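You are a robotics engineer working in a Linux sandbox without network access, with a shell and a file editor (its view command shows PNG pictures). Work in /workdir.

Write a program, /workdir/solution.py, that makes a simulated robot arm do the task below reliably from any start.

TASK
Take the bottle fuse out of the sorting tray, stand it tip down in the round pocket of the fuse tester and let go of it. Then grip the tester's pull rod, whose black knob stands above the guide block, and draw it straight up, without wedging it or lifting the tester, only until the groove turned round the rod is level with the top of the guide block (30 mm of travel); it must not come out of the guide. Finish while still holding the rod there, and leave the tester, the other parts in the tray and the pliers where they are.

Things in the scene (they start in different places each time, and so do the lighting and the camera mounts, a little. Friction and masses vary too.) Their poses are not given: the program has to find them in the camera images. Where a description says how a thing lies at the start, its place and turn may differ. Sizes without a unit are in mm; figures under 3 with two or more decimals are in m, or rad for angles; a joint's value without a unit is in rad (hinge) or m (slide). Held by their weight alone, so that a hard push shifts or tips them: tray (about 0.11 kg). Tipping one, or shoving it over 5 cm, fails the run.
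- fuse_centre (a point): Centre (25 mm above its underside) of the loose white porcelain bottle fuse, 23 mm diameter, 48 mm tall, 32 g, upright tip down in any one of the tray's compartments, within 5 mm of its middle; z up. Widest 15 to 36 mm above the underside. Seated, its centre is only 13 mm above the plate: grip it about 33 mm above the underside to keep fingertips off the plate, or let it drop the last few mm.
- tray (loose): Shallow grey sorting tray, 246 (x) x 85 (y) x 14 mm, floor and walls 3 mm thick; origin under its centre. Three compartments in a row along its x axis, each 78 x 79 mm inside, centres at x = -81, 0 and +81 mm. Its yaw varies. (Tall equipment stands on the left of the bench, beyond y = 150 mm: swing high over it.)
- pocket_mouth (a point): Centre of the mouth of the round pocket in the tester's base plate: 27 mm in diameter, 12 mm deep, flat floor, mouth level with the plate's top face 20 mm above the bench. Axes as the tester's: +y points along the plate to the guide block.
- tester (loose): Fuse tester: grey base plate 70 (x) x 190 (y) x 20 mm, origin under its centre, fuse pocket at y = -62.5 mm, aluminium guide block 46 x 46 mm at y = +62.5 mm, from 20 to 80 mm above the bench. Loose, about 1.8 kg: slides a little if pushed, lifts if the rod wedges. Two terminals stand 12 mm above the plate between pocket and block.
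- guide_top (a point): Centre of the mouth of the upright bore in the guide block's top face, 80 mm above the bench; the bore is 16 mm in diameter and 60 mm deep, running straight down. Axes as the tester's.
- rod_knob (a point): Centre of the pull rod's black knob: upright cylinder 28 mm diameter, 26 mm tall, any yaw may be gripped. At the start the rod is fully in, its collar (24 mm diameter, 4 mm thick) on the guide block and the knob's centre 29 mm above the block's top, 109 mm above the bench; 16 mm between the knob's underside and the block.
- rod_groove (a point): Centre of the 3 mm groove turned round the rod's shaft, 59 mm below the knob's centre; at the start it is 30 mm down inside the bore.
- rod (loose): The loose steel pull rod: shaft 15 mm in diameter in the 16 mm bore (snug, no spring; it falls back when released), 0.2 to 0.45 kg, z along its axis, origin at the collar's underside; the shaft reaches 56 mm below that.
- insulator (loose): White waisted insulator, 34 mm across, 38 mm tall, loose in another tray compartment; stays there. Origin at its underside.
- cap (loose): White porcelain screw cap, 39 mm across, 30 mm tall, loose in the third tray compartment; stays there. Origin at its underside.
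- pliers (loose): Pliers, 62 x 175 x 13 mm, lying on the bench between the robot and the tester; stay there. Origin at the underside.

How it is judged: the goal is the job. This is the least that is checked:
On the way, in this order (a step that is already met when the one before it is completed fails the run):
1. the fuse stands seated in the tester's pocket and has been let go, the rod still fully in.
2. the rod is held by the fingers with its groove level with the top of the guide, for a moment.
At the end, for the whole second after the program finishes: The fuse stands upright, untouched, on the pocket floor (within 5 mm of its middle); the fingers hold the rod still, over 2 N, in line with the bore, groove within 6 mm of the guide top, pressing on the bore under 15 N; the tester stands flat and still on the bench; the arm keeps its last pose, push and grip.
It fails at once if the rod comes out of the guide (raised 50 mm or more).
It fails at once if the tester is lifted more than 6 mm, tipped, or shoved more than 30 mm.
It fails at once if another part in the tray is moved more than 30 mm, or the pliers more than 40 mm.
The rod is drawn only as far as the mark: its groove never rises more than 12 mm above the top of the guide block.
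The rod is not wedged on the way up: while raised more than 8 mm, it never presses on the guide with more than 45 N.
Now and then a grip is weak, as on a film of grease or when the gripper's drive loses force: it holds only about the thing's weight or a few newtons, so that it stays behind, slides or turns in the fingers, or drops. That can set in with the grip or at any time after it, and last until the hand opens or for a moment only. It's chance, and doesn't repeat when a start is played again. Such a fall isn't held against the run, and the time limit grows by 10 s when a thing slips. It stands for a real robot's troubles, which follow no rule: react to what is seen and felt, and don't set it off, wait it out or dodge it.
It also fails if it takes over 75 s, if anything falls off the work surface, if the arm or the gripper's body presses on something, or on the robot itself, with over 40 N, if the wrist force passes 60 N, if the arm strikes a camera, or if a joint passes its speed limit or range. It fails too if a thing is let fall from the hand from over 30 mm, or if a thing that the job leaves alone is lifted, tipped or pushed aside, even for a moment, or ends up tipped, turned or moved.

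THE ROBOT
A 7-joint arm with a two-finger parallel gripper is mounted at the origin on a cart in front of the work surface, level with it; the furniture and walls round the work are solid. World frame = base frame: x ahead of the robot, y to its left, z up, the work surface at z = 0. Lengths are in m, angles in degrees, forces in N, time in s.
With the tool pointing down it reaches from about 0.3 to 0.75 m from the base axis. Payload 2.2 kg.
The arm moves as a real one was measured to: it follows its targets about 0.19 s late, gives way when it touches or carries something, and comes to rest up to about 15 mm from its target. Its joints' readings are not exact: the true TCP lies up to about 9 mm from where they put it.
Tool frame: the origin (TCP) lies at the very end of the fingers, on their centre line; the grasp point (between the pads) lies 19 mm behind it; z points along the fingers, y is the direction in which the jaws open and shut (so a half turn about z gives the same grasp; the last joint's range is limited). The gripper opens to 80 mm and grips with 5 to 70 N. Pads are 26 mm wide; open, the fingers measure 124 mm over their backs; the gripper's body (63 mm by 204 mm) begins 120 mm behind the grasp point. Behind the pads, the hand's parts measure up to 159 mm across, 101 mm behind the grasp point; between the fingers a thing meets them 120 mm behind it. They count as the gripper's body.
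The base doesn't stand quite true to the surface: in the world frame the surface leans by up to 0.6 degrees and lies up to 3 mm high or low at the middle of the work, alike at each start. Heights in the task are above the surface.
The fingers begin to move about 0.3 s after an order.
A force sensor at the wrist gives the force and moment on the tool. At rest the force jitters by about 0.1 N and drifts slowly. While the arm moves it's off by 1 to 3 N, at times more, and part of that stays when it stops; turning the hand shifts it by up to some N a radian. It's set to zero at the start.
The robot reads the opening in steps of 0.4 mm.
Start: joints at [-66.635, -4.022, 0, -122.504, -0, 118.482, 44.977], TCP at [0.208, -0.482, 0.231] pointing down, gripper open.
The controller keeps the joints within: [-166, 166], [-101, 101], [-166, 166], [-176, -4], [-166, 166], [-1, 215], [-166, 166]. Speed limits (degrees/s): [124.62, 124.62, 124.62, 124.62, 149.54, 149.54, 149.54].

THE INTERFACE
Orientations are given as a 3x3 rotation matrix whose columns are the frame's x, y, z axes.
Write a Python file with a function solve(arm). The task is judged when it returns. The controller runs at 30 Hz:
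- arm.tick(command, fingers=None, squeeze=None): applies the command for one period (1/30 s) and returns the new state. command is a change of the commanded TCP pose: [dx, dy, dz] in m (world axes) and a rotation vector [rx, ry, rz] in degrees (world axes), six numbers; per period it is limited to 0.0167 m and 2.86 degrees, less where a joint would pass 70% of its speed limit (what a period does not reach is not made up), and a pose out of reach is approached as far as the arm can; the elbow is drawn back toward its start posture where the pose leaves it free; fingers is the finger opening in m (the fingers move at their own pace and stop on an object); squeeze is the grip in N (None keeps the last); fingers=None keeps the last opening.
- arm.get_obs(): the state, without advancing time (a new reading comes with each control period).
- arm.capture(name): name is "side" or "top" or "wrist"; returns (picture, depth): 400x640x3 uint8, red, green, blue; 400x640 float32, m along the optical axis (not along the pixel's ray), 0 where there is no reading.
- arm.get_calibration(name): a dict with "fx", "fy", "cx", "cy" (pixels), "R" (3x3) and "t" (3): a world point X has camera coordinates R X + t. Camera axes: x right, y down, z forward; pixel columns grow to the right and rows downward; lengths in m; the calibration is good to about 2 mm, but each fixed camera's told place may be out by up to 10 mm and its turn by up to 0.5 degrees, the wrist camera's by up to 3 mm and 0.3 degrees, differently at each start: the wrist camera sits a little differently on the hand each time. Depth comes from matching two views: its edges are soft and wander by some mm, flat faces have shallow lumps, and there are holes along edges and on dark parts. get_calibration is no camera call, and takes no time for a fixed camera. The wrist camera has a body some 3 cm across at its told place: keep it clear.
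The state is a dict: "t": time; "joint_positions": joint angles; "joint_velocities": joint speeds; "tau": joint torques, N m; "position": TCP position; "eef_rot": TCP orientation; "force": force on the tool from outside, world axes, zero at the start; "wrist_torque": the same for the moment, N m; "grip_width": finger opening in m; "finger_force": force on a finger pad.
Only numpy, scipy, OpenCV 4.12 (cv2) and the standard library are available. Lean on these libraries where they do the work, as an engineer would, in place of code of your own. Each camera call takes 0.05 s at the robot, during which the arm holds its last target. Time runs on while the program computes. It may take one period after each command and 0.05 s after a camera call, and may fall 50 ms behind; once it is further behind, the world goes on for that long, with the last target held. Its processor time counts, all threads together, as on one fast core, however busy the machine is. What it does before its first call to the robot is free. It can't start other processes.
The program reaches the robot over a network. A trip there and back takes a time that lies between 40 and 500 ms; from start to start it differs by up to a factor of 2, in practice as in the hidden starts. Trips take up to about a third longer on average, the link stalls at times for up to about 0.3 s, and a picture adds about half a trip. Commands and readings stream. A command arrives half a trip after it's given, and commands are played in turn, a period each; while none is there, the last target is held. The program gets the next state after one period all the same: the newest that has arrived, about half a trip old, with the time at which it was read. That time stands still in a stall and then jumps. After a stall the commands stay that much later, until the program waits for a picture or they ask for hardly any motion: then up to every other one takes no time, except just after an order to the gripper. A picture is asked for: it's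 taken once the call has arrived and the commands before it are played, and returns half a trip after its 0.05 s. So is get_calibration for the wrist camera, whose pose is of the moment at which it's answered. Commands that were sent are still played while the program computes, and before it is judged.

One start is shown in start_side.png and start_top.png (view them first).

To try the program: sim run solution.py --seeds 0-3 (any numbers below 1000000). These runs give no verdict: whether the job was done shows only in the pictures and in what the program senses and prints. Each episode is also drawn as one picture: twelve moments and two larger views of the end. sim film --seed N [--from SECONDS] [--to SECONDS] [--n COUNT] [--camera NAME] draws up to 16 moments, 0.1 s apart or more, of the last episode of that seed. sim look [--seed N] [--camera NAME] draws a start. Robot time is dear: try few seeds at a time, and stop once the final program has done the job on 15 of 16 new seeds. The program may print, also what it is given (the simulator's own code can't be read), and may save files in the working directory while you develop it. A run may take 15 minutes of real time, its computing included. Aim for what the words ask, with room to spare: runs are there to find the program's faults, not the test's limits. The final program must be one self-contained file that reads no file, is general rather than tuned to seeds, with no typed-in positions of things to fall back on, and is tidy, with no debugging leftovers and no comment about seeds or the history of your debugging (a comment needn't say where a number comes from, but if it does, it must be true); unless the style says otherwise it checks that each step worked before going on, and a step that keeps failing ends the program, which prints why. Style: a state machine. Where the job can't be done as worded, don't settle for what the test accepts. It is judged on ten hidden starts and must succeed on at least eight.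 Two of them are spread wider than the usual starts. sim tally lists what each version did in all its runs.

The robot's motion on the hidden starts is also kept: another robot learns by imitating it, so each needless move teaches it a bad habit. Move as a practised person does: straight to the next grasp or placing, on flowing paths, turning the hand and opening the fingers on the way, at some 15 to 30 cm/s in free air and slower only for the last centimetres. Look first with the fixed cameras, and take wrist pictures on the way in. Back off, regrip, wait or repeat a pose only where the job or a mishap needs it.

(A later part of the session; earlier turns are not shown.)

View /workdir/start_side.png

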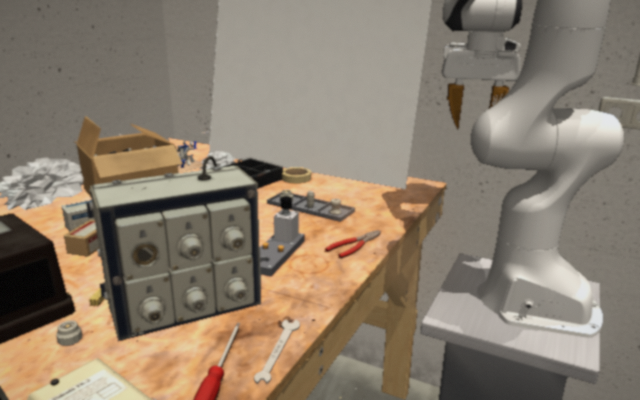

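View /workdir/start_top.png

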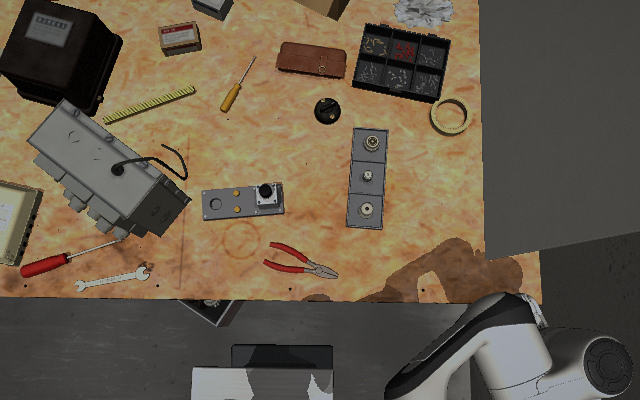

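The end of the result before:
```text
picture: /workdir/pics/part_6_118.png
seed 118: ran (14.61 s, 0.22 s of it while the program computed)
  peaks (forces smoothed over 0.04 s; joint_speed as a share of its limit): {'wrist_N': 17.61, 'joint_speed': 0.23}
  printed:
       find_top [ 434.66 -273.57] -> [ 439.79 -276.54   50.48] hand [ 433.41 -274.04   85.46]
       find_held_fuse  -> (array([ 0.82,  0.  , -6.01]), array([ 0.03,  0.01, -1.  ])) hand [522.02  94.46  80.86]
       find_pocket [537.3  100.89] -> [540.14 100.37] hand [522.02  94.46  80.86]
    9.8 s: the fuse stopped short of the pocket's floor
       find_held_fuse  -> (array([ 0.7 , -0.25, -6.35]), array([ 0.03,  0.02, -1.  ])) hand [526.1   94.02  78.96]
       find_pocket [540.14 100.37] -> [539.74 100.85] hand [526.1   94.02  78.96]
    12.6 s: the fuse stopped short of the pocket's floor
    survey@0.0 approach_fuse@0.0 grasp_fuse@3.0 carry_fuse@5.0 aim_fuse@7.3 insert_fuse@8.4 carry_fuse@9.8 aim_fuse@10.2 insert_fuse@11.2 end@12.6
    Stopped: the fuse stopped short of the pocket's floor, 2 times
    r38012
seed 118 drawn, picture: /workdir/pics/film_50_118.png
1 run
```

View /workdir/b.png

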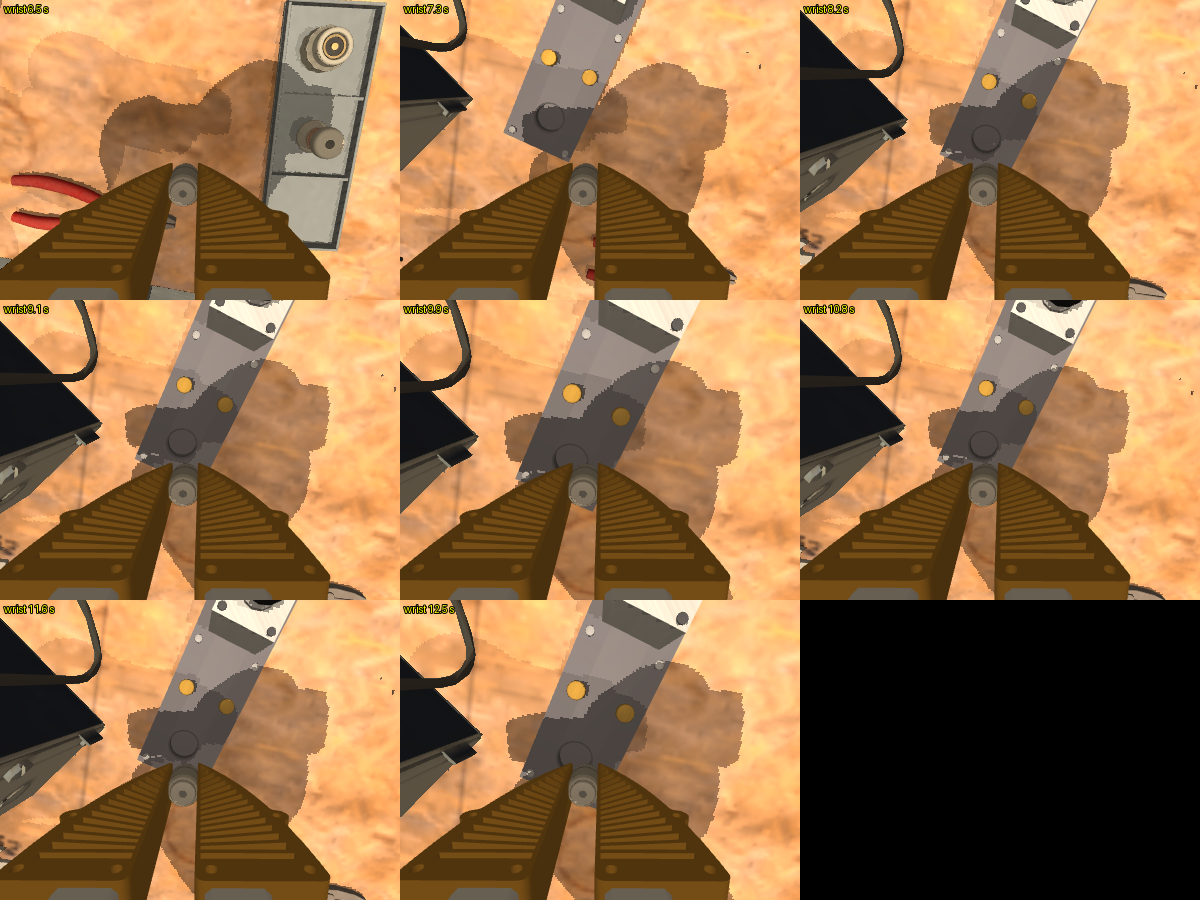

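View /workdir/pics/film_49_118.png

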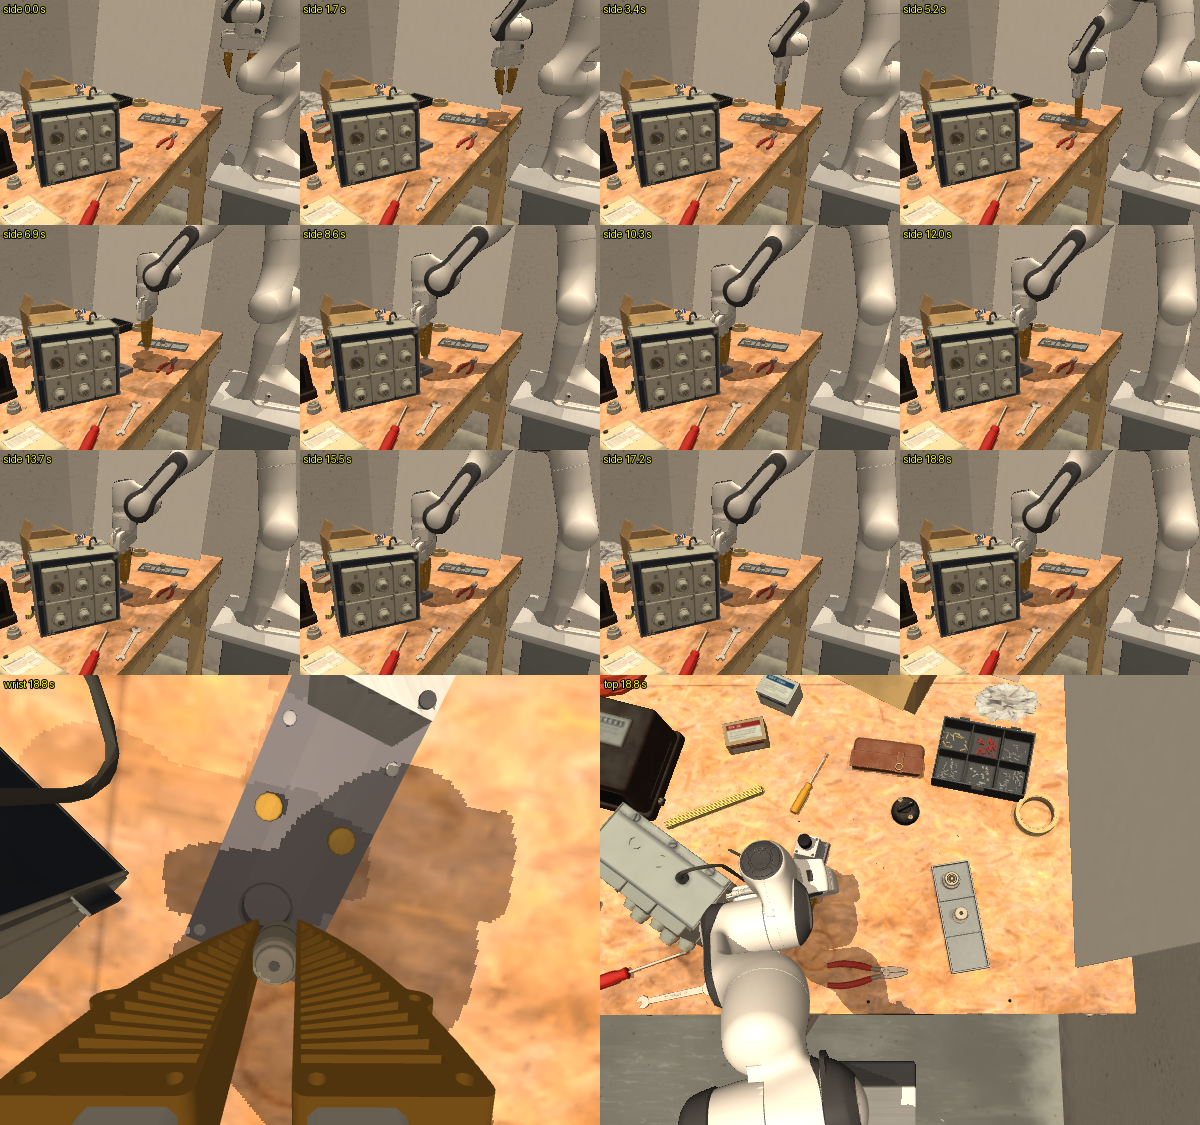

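```bash
cd /workdir && cat solution.py
```

```bash
cd /workdir && cat off.py; cat tail.py; cat lg.py; ls data | tail -5
```

```text
"""Stand the bottle fuse in the tester's pocket, then draw the pull rod up to its groove.

The job is a state machine (class Job). The top camera gives the rough layout; one wrist
picture on the way in to each grasp or placing gives the exact place, relative to the fingers.
A fuse that slips is found again and, if it lies on its side, stood up; a rod that slips is
gripped afresh.
Lengths are in m, angles in degrees, forces in N. A "height" is measured from the bench.
"""
from collections import Counter, deque, namedtuple
from itertools import permutations, product

import cv2
import numpy as np
from scipy import ndimage, optimize, spatial
from scipy.spatial.transform import Rotation

DT = 1 / 30
UP = np.array([0.0, 0.0, 1.0])

# The things.
FUSE_LENGTH = 0.048
FUSE_DIAMETER = 0.023
FUSE_CAP_DIAMETER = 0.019
FUSE_OUTLINE = np.array([(-24, 0), (-24, 6.5), (-22, 7.8), (-9, 11), (18, 11), (20, 9),
                         (24, 8.3), (24, 0)]) / 1000    # (along the axis, radius), tip first
TRAY_FLOOR = 0.003
TRAY_PITCH = 0.081
PART_HEIGHTS = (0.033, 0.041, 0.051)    # cap, insulator and fuse, standing in the tray
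PLATE_TOP = 0.020
POCKET_FLOOR = 0.008
POCKET_RADIUS = 0.0135
POCKET_TO_KNOB = 0.125
KNOB_TOP = 0.122
KNOB_DIAMETER = 0.028
ROD_TRAVEL = 0.030
ROD_WEIGHT = 3.2

# How they are handled.
FUSE_GRIP = 0.019       # fingertips above the fuse's underside
KNOB_GRIP = 0.028       # fingertips below the knob's top
TRAVEL_SPEED = 0.19     # mean over a stroke; the peak is half as much again
FUSE_SQUEEZE = 20
KNOB_SQUEEZE = 30
LOOK_OPENING = 0.060
FUSE_OPENING = 0.044
KNOB_OPENING = 0.048
SLANT = 45              # tilt of the hand for picking up a lying fuse
SWINGS = (0, 30, -30, 60, -60, 90, -90, 135, -135)  # changes of yaw tried for setting it down
MAX_TRIES = 4

# The hand, as boxes (x from, x to, half width in y, start behind the fingertips).
HAND_BOXES = ((-0.015, 0.015, 0.045, 0.030), (-0.020, 0.020, 0.080, 0.090), (-0.032, 0.032, 0.102, 0.139),
              (0.045, 0.085, 0.028, 0.165), (-0.075, 0.075, 0.075, 0.230))
PAD_HALF_WIDTH = 0.013
FINGER_FRONT = 0.0115   # tool x of the fingers' ribbed face, as depth shows it
FINGER_GIVE = 0.00015   # the opening reads this much less per newton of grip

# The arm: its links (a, d, alpha), and a spring and friction model fitted to its recorded motion.
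LINKS = ((0, 0.333, 0), (0, 0, -90), (0, 0.316, 90), (0.0825, 0, 90),
         (-0.0825, 0.384, -90), (0, 0, 90), (0.088, 0, 90))
FLANGE, FLANGE_TO_TCP = 0.107, 0.2053
JOINT_RANGE = np.array([[-150, -90, -150, -168, -150, 15, -156], [150, 90, 150, -35, 150, 195, 156]])
JOINT_SPEED = np.array([75, 75, 75, 75, 92, 92, 92])     # within what the controller passes on
JOINT_STIFFNESS = np.diag([40.0, 30, 50, 25, 35, 25, 10])
FLANGE_STIFFNESS = np.diag([400.0, 400, 400, 15, 15, 15])
JOINT_FRICTION = np.array([0.3, 1.15, 0.3, 0.88, 1.2, 0.62, 0.39])
JOINT_BIAS = np.array([0, -0.9, 0, 0.4, 0, 0.08, 0])


Pose = namedtuple("Pose", "centre axis")    # of the fuse; the axis runs from its tip to its cap
Fit = namedtuple("Fit", "pose cost share")  # share of the points that lie on the fitted fuse
Grip = namedtuple("Grip", "yaw tilt slide size")    # slide: along the pads' width


class Failure(Exception):
    """The job can't go on."""


# ---------------------------------------------------------------- geometry

def turn(rotvec):
    return Rotation.from_rotvec(rotvec, degrees=True).as_matrix()


def rotvec(matrix):
    return Rotation.from_matrix(matrix).as_rotvec(degrees=True)


def align(a, b):
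    """The smallest rotation that takes direction a to direction b."""
    return Rotation.align_vectors([b], [a])[0].as_matrix()


def pointing_down(yaw):
    return turn(yaw * UP) @ np.diag([1.0, -1.0, -1.0])


def slanted(yaw, tilt):
    """Hand pointing down and, by tilt, toward its camera's side."""
    return pointing_down(yaw) @ turn([0, tilt, 0])


def angle_between(a, b):
    return np.degrees(np.arccos(np.clip(a @ b, -1, 1)))


def heading(vector):
    return np.degrees(np.arctan2(vector[1], vector[0]))


def lean_and_yaw(position, rotation):
    """The hand's lean from straight down, and its yaw counted without a jump in joint 7's range."""
    lean = align(-UP, rotation[:, 2])
    lowest = heading(position) - 135
    return rotvec(lean), lowest + (heading(lean.T @ rotation[:, 0]) - lowest) % 360


def norm(vectors):
    return np.linalg.norm(vectors, axis=-1)


def capped(vector, length):
    return vector * length / max(norm(vector), length)


def distance_to_line(points, a, b):
    step = b - a
    along = ((points - a) @ step / max(step @ step, 1e-12)).clip(0, 1)
    return norm(points - a - along[:, None] * step)


def ease(u):
    u = np.clip(u, 0, 1)
    return u * u * (3 - 2 * u)


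def kinematics(joints):
    """TCP position, TCP orientation, and the Jacobians of the TCP and of the flange."""
    frame, origin = np.eye(3), np.zeros(3)
    axes, origins = [], []
    twists = turn(np.outer([link[2] for link in LINKS], [1, 0, 0]))
    for (a, d, _), twist, swing in zip(LINKS, twists, turn(np.outer(joints, UP))):
        origin = origin + frame @ twist @ [a, 0, d]
        frame = frame @ twist @ swing
        axes.append(frame[:, 2])
        origins.append(origin)
    flange = origin + FLANGE * frame[:, 2]
    tcp = flange + FLANGE_TO_TCP * frame[:, 2]
    at_tcp, at_flange = (np.c_[np.cross(axes, point - origins), axes].T for point in (tcp, flange))
    return tcp, frame @ turn(-45 * UP), at_tcp, at_flange


def pose_error(goal, goal_rotation, position, rotation):
    return np.r_[goal - position, np.radians(rotvec(goal_rotation @ rotation.T))]


def joint_strain(joints, path):
    """Highest share of a joint's allowed speed along the path; infinite if a range is passed."""
    stride, strain = 4, 0.0
    for goal in zip(path[0][::stride], path[1][::stride]):
        position, rotation, jacobian, _ = kinematics(joints)
        inverse = np.linalg.pinv(jacobian)
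        elbow = (np.eye(7) - inverse @ jacobian) @ (-0.02 * stride * joints * [0, 0, 1, 0, 1, 0, 0])
        change = np.degrees(inverse @ pose_error(*goal, position, rotation)) + elbow
        joints = joints + change
        if np.any(joints != joints.clip(*JOINT_RANGE)):
            return np.inf
        strain = max(strain, np.max(np.abs(change) / (JOINT_SPEED * stride * DT)))
    return strain


def fuse_distance(points, pose):
    """Distance of each point from the fuse's surface."""
    offsets = points - pose.centre
    along = offsets @ pose.axis
    flat = np.c_[along, norm(offsets - along[:, None] * pose.axis)][:, None] - FUSE_OUTLINE[:-1]
    edges = np.diff(FUSE_OUTLINE, axis=0)
    share = ((flat * edges).sum(-1) / (edges * edges).sum(-1)).clip(0, 1)
    return norm(flat - share[..., None] * edges).min(1)


def fit_fuse(points, start):
    """Fit the fuse's shape to the points, from a starting pose."""
    points = points[::len(points) // 400 + 1]
    sideways = np.linalg.svd(start.axis[None])[2][1:]

    def moved(x):
        axis = start.axis + x[3:] @ sideways / 20
        return Pose(start.centre + x[:3] / 1000, axis / norm(axis))

    fit = optimize.least_squares(lambda x: 1000 * fuse_distance(points, moved(x)), np.zeros(5),
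                                 loss="cauchy", ftol=1e-3, max_nfev=25)
    return Fit(moved(fit.x), fit.cost, np.mean(fit.fun < 1.5))


def lying_grips(pose):
    """The ways to grip a lying fuse: slanted, or from above across it or by its ends."""
    tip_yaw = heading(-pose.axis)
    grips = [Grip(tip_yaw, SLANT, 0.0, FUSE_DIAMETER), Grip(tip_yaw + 180, -SLANT, 0.0, FUSE_DIAMETER)]
    for quarter, slide in product(range(4), (0.0, -0.008, 0.008)):
        grips.append(Grip(tip_yaw + 90 * quarter, 0, slide, FUSE_LENGTH if quarter % 2 else FUSE_DIAMETER))
    return grips


def grip_pose(pose, grip):
    """TCP pose at which the fingertips just touch what the fuse lies on."""
    rotation = slanted(grip.yaw, grip.tilt)
    xy = pose.centre[:2] + grip.slide * rotation[:2, 0] - (0.004 * pose.axis[:2] if grip.tilt else 0)
    height = pose.centre[2] - FUSE_DIAMETER / 2 + PAD_HALF_WIDTH * abs(rotation[2, 0])
    return np.r_[xy, height], rotation


def camera_points(depth, cal):
    v, u = np.nonzero(depth)
    z = depth[v, u]
    return np.c_[(u - cal["cx"]) / cal["fx"] * z, (v - cal["cy"]) / cal["fy"] * z, z]


def fit_bench(points):
    """Coefficients of z = a x + b y + c for the largest flat area near z = 0."""
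    points = points[np.abs(points[:, 2]) < 0.04][::9]
    if len(points) < 300:
        raise Failure("the bench is not in view")
    rows = np.c_[points[:, :2], np.ones(len(points))]
    samples = np.random.default_rng(0).integers(len(points), size=(60, 3))
    planes = (np.linalg.pinv(rows[samples]) @ points[samples, 2:])[..., 0]
    planes = planes[norm(planes[:, :2]) < 0.07]
    plane = planes[np.argmax((np.abs(planes @ rows.T - points[:, 2]) < 0.002).sum(1))]
    for tolerance in (0.004, 0.003, 0.002):
        near = np.abs(rows @ plane - points[:, 2]) < tolerance
        plane = np.linalg.lstsq(rows[near], points[near, 2], rcond=None)[0]
    return plane


# ---------------------------------------------------------------- top camera

class Survey:
    """Height map of the bench from the top camera."""

    CELL = 0.003
    LOW = np.array([0.28, -0.66])
    HIGH = np.array([0.85, 0.40])

    def __init__(self, arm):
        cal = arm.get_calibration("top")
        points = (camera_points(arm.capture("top")[1], cal) - cal["t"]) @ cal["R"]
        points = points[np.all((points[:, :2] > self.LOW) & (points[:, :2] < self.HIGH), axis=1)]
        plane = fit_bench(points)
        points[:, 2] -= points[:, :2] @ plane[:2] + plane[2]
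        cells = ((points[:, :2] - self.LOW) / self.CELL).astype(int)
        grid = np.full(((self.HIGH - self.LOW) / self.CELL).astype(int) + 1, -1, np.float32)
        np.maximum.at(grid, tuple(cells.T), points[:, 2].astype(np.float32))
        grid = np.where(grid < -0.5, cv2.dilate(grid, np.ones((3, 3))), grid)
        self.grid = cv2.medianBlur(grid.clip(0), 3)
        self.origin = self.LOW
        coarse = cv2.dilate(self.grid, np.ones((3, 3)))[::4, ::4]
        cells = np.argwhere(coarse > 0.012)
        solid = np.c_[self.place(4 * cells), coarse[tuple(cells.T)]]
        self.solid = solid[(solid[:, 0] > 0.34) | (solid[:, 2] < 0.14)]    # without the arm itself

    def place(self, cells):
        return self.origin + (cells + 0.5) * self.CELL

    def shift(self, offset):
        """Move the whole map sideways."""
        self.origin = self.origin + offset
        self.solid[:, :2] += offset

    def take_out(self, xy):
        """Erase the fuse from its place in the tray."""
        column, row = np.round((xy - self.origin) / self.CELL - 0.5).astype(int)[::-1]
        cv2.circle(self.grid, (int(column), int(row)), 8, TRAY_FLOOR, -1)
        self.solid = self.solid[norm(self.solid[:, :2] - xy) > 0.028]

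    def newcomers(self, points):
        """The points that stand clear above what the map shows there."""
        inside = np.all((points[:, :2] > self.LOW + 0.02) & (points[:, :2] < self.HIGH), axis=1)
        points = points[inside & (points[:, 2] > 0.010) & (points[:, 2] < 0.075)]
        around = points[:, :2] + 0.005 * np.array([(1, 1), (1, -1), (-1, 1), (-1, -1)])[:, None]
        return points[points[:, 2] > self.height_at(around).max(0) + 0.009]

    def height_at(self, xy):
        cells = np.moveaxis((xy - self.origin) / self.CELL - 0.5, -1, 0)
        return ndimage.map_coordinates(self.grid, cells, order=1)

    def blobs(self, level):
        """(centre, diameter, height) of each thing that rises above level."""
        labels, _ = ndimage.label(self.grid > level)
        for label, box in enumerate(ndimage.find_objects(labels), 1):
            mask = labels[box] == label
            centre = np.argwhere(mask).mean(0) + [box[0].start, box[1].start]
            yield (self.place(centre), 2 * self.CELL * np.sqrt(mask.sum() / np.pi),
                   np.percentile(self.grid[box][mask], 90))

    def find_tester(self):
        """(pocket, knob): the guide block, and the direction in which the plate runs from it."""
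        x, y = np.meshgrid(np.arange(-0.048, 0.049, 0.004), np.arange(0.034, 0.171, 0.004))
        model = np.where((np.abs(x) < 0.035) & (y < 0.1575), PLATE_TOP, 0)
        model[np.hypot(x, y - POCKET_TO_KNOB) < POCKET_RADIUS] = POCKET_FLOOR
        fits = []
        for knob, diameter, height in self.blobs(0.06):
            if 0.035 < diameter < 0.08 and height < 0.14:
                for angle in np.radians(np.arange(0, 360, 2)):
                    along = np.array([np.cos(angle), np.sin(angle)])
                    xy = knob + y[..., None] * along + x[..., None] * [-along[1], along[0]]
                    misfit = np.abs(self.height_at(xy) - model).clip(max=0.02).mean()
                    fits.append((misfit, knob + POCKET_TO_KNOB * along, knob))
        misfit, pocket, knob = min(fits, key=lambda fit: fit[0], default=(1, None, None))
        return (pocket, knob) if misfit < 0.007 else None

    def find_fuse(self, pocket, knob):
        """(fuse, tray yaw): of the three parts in a row, the fuse is the tall thin one."""
        parts = [(xy, diameter, height) for xy, diameter, height in self.blobs(0.022)
                 if 0.014 < diameter < 0.050 and 0.026 < height < 0.062
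                 and distance_to_line(xy[None], pocket, knob)[0] > 0.04]

        def misfit(row):
            a, b, c = (part[0] for part in row)
            heights = np.sort([part[2] for part in row])
            return (abs(norm(a - c) - 2 * TRAY_PITCH) + norm(a + c - 2 * b)
                    + np.abs(heights - PART_HEIGHTS).sum())

        row = min(permutations(parts, 3), key=misfit, default=None)
        if row is None or misfit(row) > 0.06:
            return None
        fuse = max(row, key=lambda part: part[2] - part[1])
        return fuse[0], (heading(row[2][0] - row[0][0]) + 90) % 180 - 90

    def highest_along(self, a, b, reach=0.06):
        """Height of the tallest thing within reach of the line from a to b."""
        return self.solid[distance_to_line(self.solid[:, :2], a[:2], b[:2]) < reach, 2].max(initial=0)

    def clearance(self, positions, rotations, above=0.14):
        """Least distance, over the poses, from the hand's body to things taller than above."""
        tall = self.solid[self.solid[:, 2] > above]
        tall = tall[distance_to_line(tall[:, :2], positions[0][:2], positions[-1][:2]) < 0.35]
        tall = np.vstack([tall, tall * [1, 1, 0.6]])
        least = 1.0
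        for position, rotation in zip(positions, rotations):
            x, y, z = ((tall - position) @ rotation).T
            for back, front, half, behind in HAND_BOXES:
                gaps = np.c_[np.maximum(back - x, x - front), np.abs(y) - half, z + behind]
                least = norm(gaps.clip(0)).min(initial=least)
        return least

    def free_spots(self, xy):
        """Places on the bare bench, well within reach, nearest to xy first."""
< truncated lines 348-807 >
...= hand.force

        def met():
            return hand.force[2] - rest[2] > limit

        if hand.glide(goal, rotation, speed, lambda: met() or hand.empty()):
            hand.wait(lambda: met() or hand.empty() or hand.within(level, vertical), 1.5)
        if met() or hand.empty():
            hand.stay()
            return False
        return True

    def rise(self, distance):
        self.hand.glide(self.hand.goal + distance * UP, self.hand.goal_rotation, 0.15)

    def fuse_lost(self):
        """The fingers have closed on nothing: the fuse stayed behind, or fell on the way."""
        stayed_behind = norm(self.hand.position[:2] - self.fuse) < 0.03
        if not stayed_behind:
            self.fuse = self.hand.position[:2]
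        self.hand.open_to(FUSE_OPENING)
        self.yaw = self.hand.yaw
        return self.setback("the fuse slipped out of the fingers",
                            self.approach_fuse if stayed_behind else self.search_fuse)

    def is_seated(self, top):
        return norm(top[:2] - self.pocket) < 0.006 and abs(top[2] - POCKET_FLOOR - FUSE_LENGTH) < 0.0025

    # The states: the fuse.

    def survey(self):
        self.map = Survey(self.hand.arm)
        tester = self.map.find_tester()
        fuse = tester and self.map.find_fuse(*tester)
        if not fuse:
            return self.setback("the top camera doesn't show both tester and fuse", self.survey)
        self.pocket, self.knob = tester
        self.fuse, self.yaw = fuse
        return self.approach_fuse

    def approach_fuse(self):
        self.hand.fingers(LOOK_OPENING)
        self.yaw = self.pick_yaw(self.fuse, FUSE_GRIP, self.yaw)
        self.travel(self.spot(self.fuse, 0.090), self.upright())
        view = self.look()
        top = view.find_top(self.fuse, FUSE_CAP_DIAMETER, FUSE_LENGTH - 0.003, FUSE_LENGTH + PLATE_TOP + 0.003)
        if self.in_first_place:
            if top is None:
                return self.setback("the wrist camera doesn't show the fuse in the tray", self.approach_fuse)
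            offset = top[:2] - self.fuse    # the top camera's error, as the hand sees it
            self.map.shift(offset)
            self.map.take_out(top[:2])
            self.pocket, self.knob = self.pocket + offset, self.knob + offset
            self.in_first_place = False
        if top is not None:
            self.fuse, self.fuse_top = top[:2], top[2]
            return self.approach_knob if self.is_seated(top) else self.grasp_fuse
        pose = view.find_stray_fuse(self.map)
        if pose is None:
            return self.setback("the fuse is not where it was expected", self.search_fuse)
        self.fuse = pose.centre[:2]
        if angle_between(pose.axis, UP) < 30:
            self.fuse_top = pose.centre[2] + FUSE_LENGTH / 2
            return self.grasp_fuse
        self.lying = pose
        return self.pick_lying_fuse

    def grasp_fuse(self):
        hand = self.hand
        hand.fingers(FUSE_OPENING)
        goal = self.spot(self.fuse, self.fuse_top - FUSE_LENGTH + FUSE_GRIP)
        if not self.descend(goal, self.upright(), 0.075, 0.003, 0.003):
            return self.setback("the fingers met something beside the fuse", self.approach_fuse)
        if not hand.close_on(FUSE_DIAMETER, FUSE_SQUEEZE):
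            hand.open_to(FUSE_OPENING)
            return self.setback("the fingers got no firm hold of the fuse", self.approach_fuse)
        return self.carry_fuse

    def carry_fuse(self):
        """Stop a little short of the pocket, so that the camera sees it past the fuse."""
        hand = self.hand
        start, start_rotation = hand.goal, hand.goal_rotation

        def weak_at_lift_off():
            return hand.grip < FUSE_SQUEEZE / 4 and norm(hand.position - start) < 0.006

        self.yaw = self.pick_yaw(self.pocket, POCKET_FLOOR + FUSE_GRIP, self.yaw)
        goal = self.spot(self.pocket, 0.078) - 0.015 * self.upright()[:, 0]
        if self.travel(goal, self.upright(), FUSE_GRIP, lambda: hand.empty() or weak_at_lift_off()):
            return self.aim_fuse
        if hand.empty():
            return self.fuse_lost()
        noticed = hand.state["t"]
        hand.step(start, start_rotation)    # put the fuse back before letting go of it
        hand.wait(lambda: hand.state["t"] > noticed + 0.3, 0.6)
        hand.open_to(FUSE_OPENING)
        self.fuse, self.yaw = start[:2], hand.yaw
        return self.setback("the grip on the fuse gave way", self.approach_fuse)

    def aim_fuse(self):
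        view = self.look()
        self.held = view.find_held_fuse()
        if self.hand.empty() or (self.held is None and not self.hand.holds(FUSE_DIAMETER, FUSE_SQUEEZE)):
            return self.fuse_lost()
        if self.held is None:
            return self.setback("the wrist camera doesn't show the fuse in the fingers", self.aim_fuse)
        if angle_between(self.held.axis, -UP) > 20:
            return self.setback("the fuse has turned in the fingers", self.set_fuse_down)
        pocket = view.find_pocket(self.pocket)
        if pocket is None:
            self.hand.glide(self.hand.goal - 0.012 * self.upright()[:, 0], self.upright(), 0.1)
            return self.setback("the wrist camera doesn't show the pocket", self.aim_fuse)
        self.knob = self.knob + pocket - self.pocket
        self.pocket = pocket
        return self.insert_fuse

    def insert_fuse(self):
        hand = self.hand
        axis = self.held.axis if angle_between(self.held.axis, -UP) > 7 else -UP
        rotation = pointing_down(self.yaw) @ align(axis, -UP)
        seated = self.spot(self.pocket, POCKET_FLOOR + FUSE_LENGTH / 2) - rotation @ self.held.centre
        self.descend(seated, self.true(rotation), 0.045, 0.002, 0.002, 3.5)
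        if hand.empty():
            return self.fuse_lost()
        if hand.position[2] > seated[2] + 0.004:
            return self.setback("the fuse stopped short of the pocket's floor", self.carry_fuse)
        return self.release_fuse

    def release_fuse(self):
        if not self.hand.open_to(FUSE_OPENING):
            return self.setback("the fingers didn't open", self.release_fuse)
        top = self.look().find_top(self.pocket, FUSE_CAP_DIAMETER, FUSE_LENGTH, FUSE_LENGTH + PLATE_TOP)
        if top is None or not self.is_seated(top):
            self.fuse = self.pocket
            return self.setback("the fuse isn't seated", self.approach_fuse)
        return self.approach_knob

    # The states: the rod.

    def approach_knob(self):
        self.hand.fingers(LOOK_OPENING)
        self.yaw = self.pick_yaw(self.knob, KNOB_TOP - KNOB_GRIP, self.yaw)
        self.travel(self.spot(self.knob, KNOB_TOP + 0.028), self.upright())
        top = self.look().find_top(self.knob, KNOB_DIAMETER, KNOB_TOP - 0.005, KNOB_TOP + 0.005)
        if top is None:
            return self.setback("the wrist camera doesn't show the knob", self.approach_knob)
        self.knob = top[:2]
        return self.grasp_knob

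    def grasp_knob(self):
        hand = self.hand
        hand.fingers(KNOB_OPENING)
        if not self.descend(self.spot(self.knob, KNOB_TOP - KNOB_GRIP), self.upright(), 0.065, 0.002, 0.003):
            return self.setback("the fingers met something beside the knob", self.approach_knob)
        self.rest_force = hand.force
        if not hand.close_on(KNOB_DIAMETER, KNOB_SQUEEZE):
            hand.open_to(KNOB_OPENING)
            return self.setback("the fingers got no firm hold of the knob", self.approach_knob)
        self.rod_start = hand.position[2]
        hand.load = ROD_WEIGHT
        return self.draw_rod

    def draw_rod(self):
        hand = self.hand

        def trouble():
            pull = self.rest_force - hand.force
            if hand.position[2] > self.rod_start + 0.003:
                hand.load += 0.15 * (np.clip(pull[2], 1.5, 5.0) - hand.load)
            return norm(pull) > 12 or not hand.holds(KNOB_DIAMETER, KNOB_SQUEEZE)

        goal = np.r_[self.knob, self.rod_start + ROD_TRAVEL]
        if hand.glide(goal, hand.goal_rotation, 0.03, trouble):
            hand.wait(lambda: trouble() or (hand.within(0.002, 0.002) and hand.speed < 0.005), 3.0)
        if trouble():
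            return self.setback("the rod binds or the grip on it gave way", self.let_rod_down)
        return self.check_rod

    def check_rod(self):
        hand = self.hand
        top = self.look().find_top(self.knob, KNOB_DIAMETER, KNOB_TOP - 0.005, KNOB_TOP + 0.045)
        if top is None:
            return self.setback("the wrist camera doesn't show the raised knob", self.let_rod_down)
        raised = top[2] - KNOB_TOP
        if hand.position[2] - self.rod_start - raised > 0.0025 or not hand.holds(KNOB_DIAMETER, KNOB_SQUEEZE):
            return self.setback("the rod slid in the fingers", self.let_rod_down)
        if norm((hand.force - self.rest_force)[:2]) > 5:
            return self.setback("the rod presses sideways on its guide", self.let_rod_down)
        if abs(raised - ROD_TRAVEL) > 0.003:
            return self.setback("the groove isn't level with the guide", self.draw_rod)
        print(f"Done: the fuse is seated and the rod is held {1000 * raised:.1f} mm up.")
        return None

    # The states after a mishap.

    def let_rod_down(self):
        """Lower the rod by as much as it is still raised, and let go of it."""
        hand = self.hand
        hand.stay()
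        if hand.width > KNOB_DIAMETER - 0.008:
            top = self.look().find_top(self.knob, KNOB_DIAMETER, KNOB_TOP - 0.005, KNOB_TOP + 0.045)
            raised = hand.position[2] - self.rod_start if top is None else top[2] - KNOB_TOP
            if raised > 0.003:
                self.descend(hand.position - raised * UP, hand.goal_rotation, 0.05, 0.005, 0.003, 8.0)
        hand.load = 0.0
        hand.open_to(KNOB_OPENING)
        return self.approach_knob

    def search_fuse(self):
        """Look down on where the fuse was last known, then behind and beyond that place."""
        self.yaw = self.hand.yaw
        pose = self.look().find_stray_fuse(self.map)
        for ahead in (-0.05, -0.20, 0.08):
            xy = self.fuse + ahead * pointing_down(self.yaw)[:2, 0]
            goal = self.spot(xy * np.clip(norm(xy), 0.36, 0.68) / norm(xy), 0.19)
            if pose is None and self.map.clearance([goal], [self.upright()]) > 0.03:
                self.travel(goal, self.upright())
                pose = self.look().find_stray_fuse(self.map)
        if pose is None:
            return self.setback("the fuse is nowhere to be seen", self.search_fuse)
        self.fuse = pose.centre[:2]
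        return self.approach_fuse

    def pick_lying_fuse(self):
        """Grip at a slant from the cap's end if there is room; else from above, to lay it elsewhere."""
        hand, pose = self.hand, self.lying

        def cost(grip):
            turning = abs((grip.yaw - self.yaw + 180) % 360 - 180)
            return (self.view.crowding(pose, *grip_pose(pose, grip), grip.size) + turning / 18
                    + 80 * (grip.tilt == 0) + 60 * (grip.size == FUSE_LENGTH) + 3000 * abs(grip.slide))

        for grip in sorted(lying_grips(pose), key=cost):
            goal, rotation = grip_pose(pose, grip)
            path = self.checked_route(self.spot(goal[:2], goal[2] + 0.008), self.true(rotation))
            if path:
                break
        else:
            raise Failure("the fuse lies where the hand can't pick it up")
        hand.follow(path)
        points = self.map.newcomers(self.look().near(pose.centre[:2], 0.035))
        if len(points) > 100:
            fit = fit_fuse(points, pose)
            if fit.share > 0.7 and norm(fit.pose.centre - pose.centre) < 0.012:
                pose = Pose(fit.pose.centre, pose.axis)
        goal, rotation = grip_pose(pose, grip)
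        hand.fingers(grip.size + 0.016)
        target = self.spot(goal[:2], goal[2])
        self.touch_down(target, self.true(rotation), 0.003, 2.5)
        hand.stay()
        if hand.position[2] > target[2] + 0.007 or not hand.close_on(grip.size, FUSE_SQUEEZE):
            hand.open_to(grip.size + 0.016)
            self.rise(0.05)
            self.yaw = hand.yaw
            return self.setback("the fingers got no hold of the lying fuse", self.approach_fuse)
        offset = pose.centre - np.r_[hand.position[:2], goal[2]]
        self.held = Pose(rotation.T @ offset, rotation.T @ pose.axis)
        self.rise(0.05)
        return self.set_fuse_down

    def ways_to_stand_fuse(self):
        """(place, hand orientation) for standing the held fuse on the bench, least turning first."""
        spots = self.map.free_spots(self.hand.position[:2])
        for swing, xy in product(SWINGS, spots):
            yield xy, pointing_down(self.hand.yaw + swing) @ align(self.held.axis, -UP)

    def ways_to_lay_fuse(self):
        """(place, hand orientation) for laying the held fuse where a slanted grip can get at it."""
        level_axis = self.held.axis * [1, 1, 0] / norm(self.held.axis[:2])
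        offset = heading(pointing_down(0) @ -level_axis)
        for swing, xy in product(SWINGS, self.map.free_spots(self.hand.position[:2])):
            tip_yaw = self.hand.yaw + swing + offset
            if abs(np.sin(np.radians(tip_yaw - heading(xy)))) < 0.7:
                continue    # a slant toward or away from the base strains the wrist
            slants = (slanted(tip_yaw, SLANT), slanted(tip_yaw + 180, -SLANT))
            if (self.map.highest_along(xy, xy - 0.05 * slants[0][:2, 2]) < 0.03
                    and any(self.checked_route(self.spot(xy, 0.01), self.true(slant)) for slant in slants)):
                yield xy, pointing_down(self.hand.yaw + swing) @ align(self.held.axis, level_axis)

    def set_fuse_down(self):
        """Stand the fuse on the bare bench if the grip allows; else lay it ready for a slanted grip."""
        hand, held = self.hand, self.held
        stand = angle_between(held.axis, -UP) < SLANT + 12
        rest = FUSE_LENGTH / 2 if stand else FUSE_DIAMETER / 2
        for xy, rotation in self.ways_to_stand_fuse() if stand else self.ways_to_lay_fuse():
            goal = self.spot(xy, rest) - rotation @ held.centre
            path = self.checked_route(goal, self.true(rotation), 0.03)
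            if path:
                break
        else:
            raise Failure("there is no place within reach to set the fuse down")
        if hand.follow(path, hand.empty):
            self.look()
            self.touch_down(self.spot(xy, rest) - rotation @ held.centre, self.true(rotation), 0.005, 2.0)
        if hand.empty():
            return self.fuse_lost()
        hand.open_to(min(hand.width + 0.03, 0.08))
        self.rise(0.06)
        self.fuse, self.yaw = xy, hand.yaw
        return self.setback("the fuse was set down to be gripped anew", self.approach_fuse)


def solve(arm):
    try:
        Job(arm).run()
    except Failure as failure:
        print(f"Stopped: {failure}")
```

```text
from vw import *
import time,ident
np.set_printoptions(precision=2,suppress=True,linewidth=200)
class A:
    def __init__(s,d):s.d=d
    def get_calibration(s,n):return s.d['cal'][n]
    def capture(s,n):return None,s.d['pics'][0]['dep']
def view(n,i):
    p,T,d=get(n,i);return S.View(T,p['seat'],p['position'],p['rotation'],p['bench_z'],p['obs']['grip_width']),d,p
_f=S.fit_fuse
def ff(P,st):
    if V: print('      ',len(P),[(np.round(r[0].axis,2).tolist(),round(r[1],2),round(float(np.log1p((1000*S.fuse_distance(P,r[0]))**2).mean()),3)) for r in (_f(P,[s]) for s in st)])
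    return _f(P,st)
S.fit_fuse=ff;V=1
def survey(n):
    v,d,p=view(n,1);m=S.Survey(A(d));te=m.find_tester();f,y=m.find_fuse(*te);top=v.find_top(f,.019,.045,.071);m.shift(top[:2]-f);m.take_out(top[:2]);return m,top
if __name__=='__main__':
    q=np.array([10,20,5,-110,8,130,30.]);T=ident.fk(np.radians(q),ident.TOOL)[0];k=S.kinematics(q);print(np.abs(k[0]-T[:3,3]).max(),np.abs(k[1]-T[:3,:3]).max())
    for n in('r31136','r73620'):
        v,d,p=view(n,2);t=time.time();h=v.find_held_fuse();print('held',h.centre*1000,h.axis,time.time()-t)
        top=v.find_top(v.position[:2],.019,.09,.12);print(' top',(top-v.position)@v.rotation*1000)
        for i in(4,5):
            v,d,p=view(n,i);print(v.find_top(v.position[:2],.028,.117,.167)*1000)
    for n in('r81380','r28332','r18952','r83184'):
        m,top=survey(n);print(n,top*1000,len(m.free_spots(top[:2])))
        for i in(1,2,3):
            v,d,p=view(n,i);t=time.time();r=v.find_stray_fuse(m);print('  ',i,r and (r[0]*1000,r[1]),round(time.time()-t,2))


# ---- development wrapper
import pickle, os
np.set_printoptions(precision=2, suppress=True, linewidth=200)
_solve = solve
class _Arm:
    def __init__(s, a): s.a=a; s.log=[]; s.pics=[]; s.cal={}; s.job=None; s.name=''
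    def get_obs(s): return s.a.get_obs()
    def get_calibration(s,n): s.cal[n]=s.a.get_calibration(n); return s.cal[n]
    def capture(s,n):
        r=s.a.capture(n); s.pics.append(dict(cam=n,name=s.name,im=r[0],dep=r[1],obs=s.a.get_obs())); return r
    def tick(s,c,**k):
        r=s.a.tick(c,**k); h=s.job.hand
        s.log.append(dict(r,name=s.name,goal=h.goal,grot=h.goal_rotation,trim=(h.integral+h.push)[:3],tt=np.degrees((h.integral+h.push)[3:]),k=k)); return r
def _run(self):
    A=self.hand.arm; A.job=self
    state=self.survey; out=[]
    try:
        while state:
            A.name=state.__name__; out.append('%s@%.1f'%(A.name,self.hand.state['t']))
            state=state()
    finally: print(' '.join(out),'end@%.1f'%self.hand.state['t'])
Job.run=_run
_look=WristCamera.look
def _l(self,*a,**k):
    v=_look(self,*a,**k); self.hand.arm.pics[-1].update(seat=self.seat.copy(),mount=self.mount,position=v.position,rotation=v.rotation,bench_z=v.bench_z,level=self.level); return v
WristCamera.look=_l
def _wrap(n):
    f=getattr(View,n)
    def g(self,*a,**k):
        r=f(self,*a,**k); print('  ',n,a[0]*1000 if a and isinstance(a[0],np.ndarray) else '','->',r*1000 if isinstance(r,np.ndarray) else r and (r[0]*1000,r[1]),'hand',self.position*1000); return r
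    setattr(View,n,g)
for _n in dir(View):
    if _n.startswith('find_'): _wrap(_n)
def solve(arm):
    A=_Arm(arm)
    try: _solve(A)
    finally:
        for i in range(HOLD): A.name='after'; A.tick(np.zeros(6))
        tag='r%05d'%(int(A.pics[0]['dep'].sum()*100)%100000); print(tag)
        pickle.dump(dict(log=A.log,pics=A.pics,cal=A.cal),open('data/%s.pkl'%tag,'wb'))
HOLD=15
import pickle,numpy as np,sys
from scipy.spatial.transform import Rotation as Rot
np.set_printoptions(precision=1,suppress=True,linewidth=220,formatter={'float':lambda x:'%5.1f'%x})
d=pickle.load(open('data/%s.pkl'%sys.argv[1],'rb'));a,b,n=float(sys.argv[2]),float(sys.argv[3]),int(sys.argv[4])
for s in d['log'][::n]:
    if a<=s['t']<=b: print('%5.2f %-8s'%(s['t'],s['name'][:8]),'z%5.1f'%(s['position'][2]*1000),'e',(s['position']-s['goal'])*1000,Rot.from_matrix(s['eef_rot']@s['grot'].T).as_rotvec(degrees=True),'tr',s['trim']*1000,'F',s['force'],'M',s['wrist_torque']*10,'w%.1f f%.1f'%(s['grip_width']*1000,s['finger_force']))
s1.pkl
s2.pkl
s3.pkl
s4.pkl
s5.pkl
```

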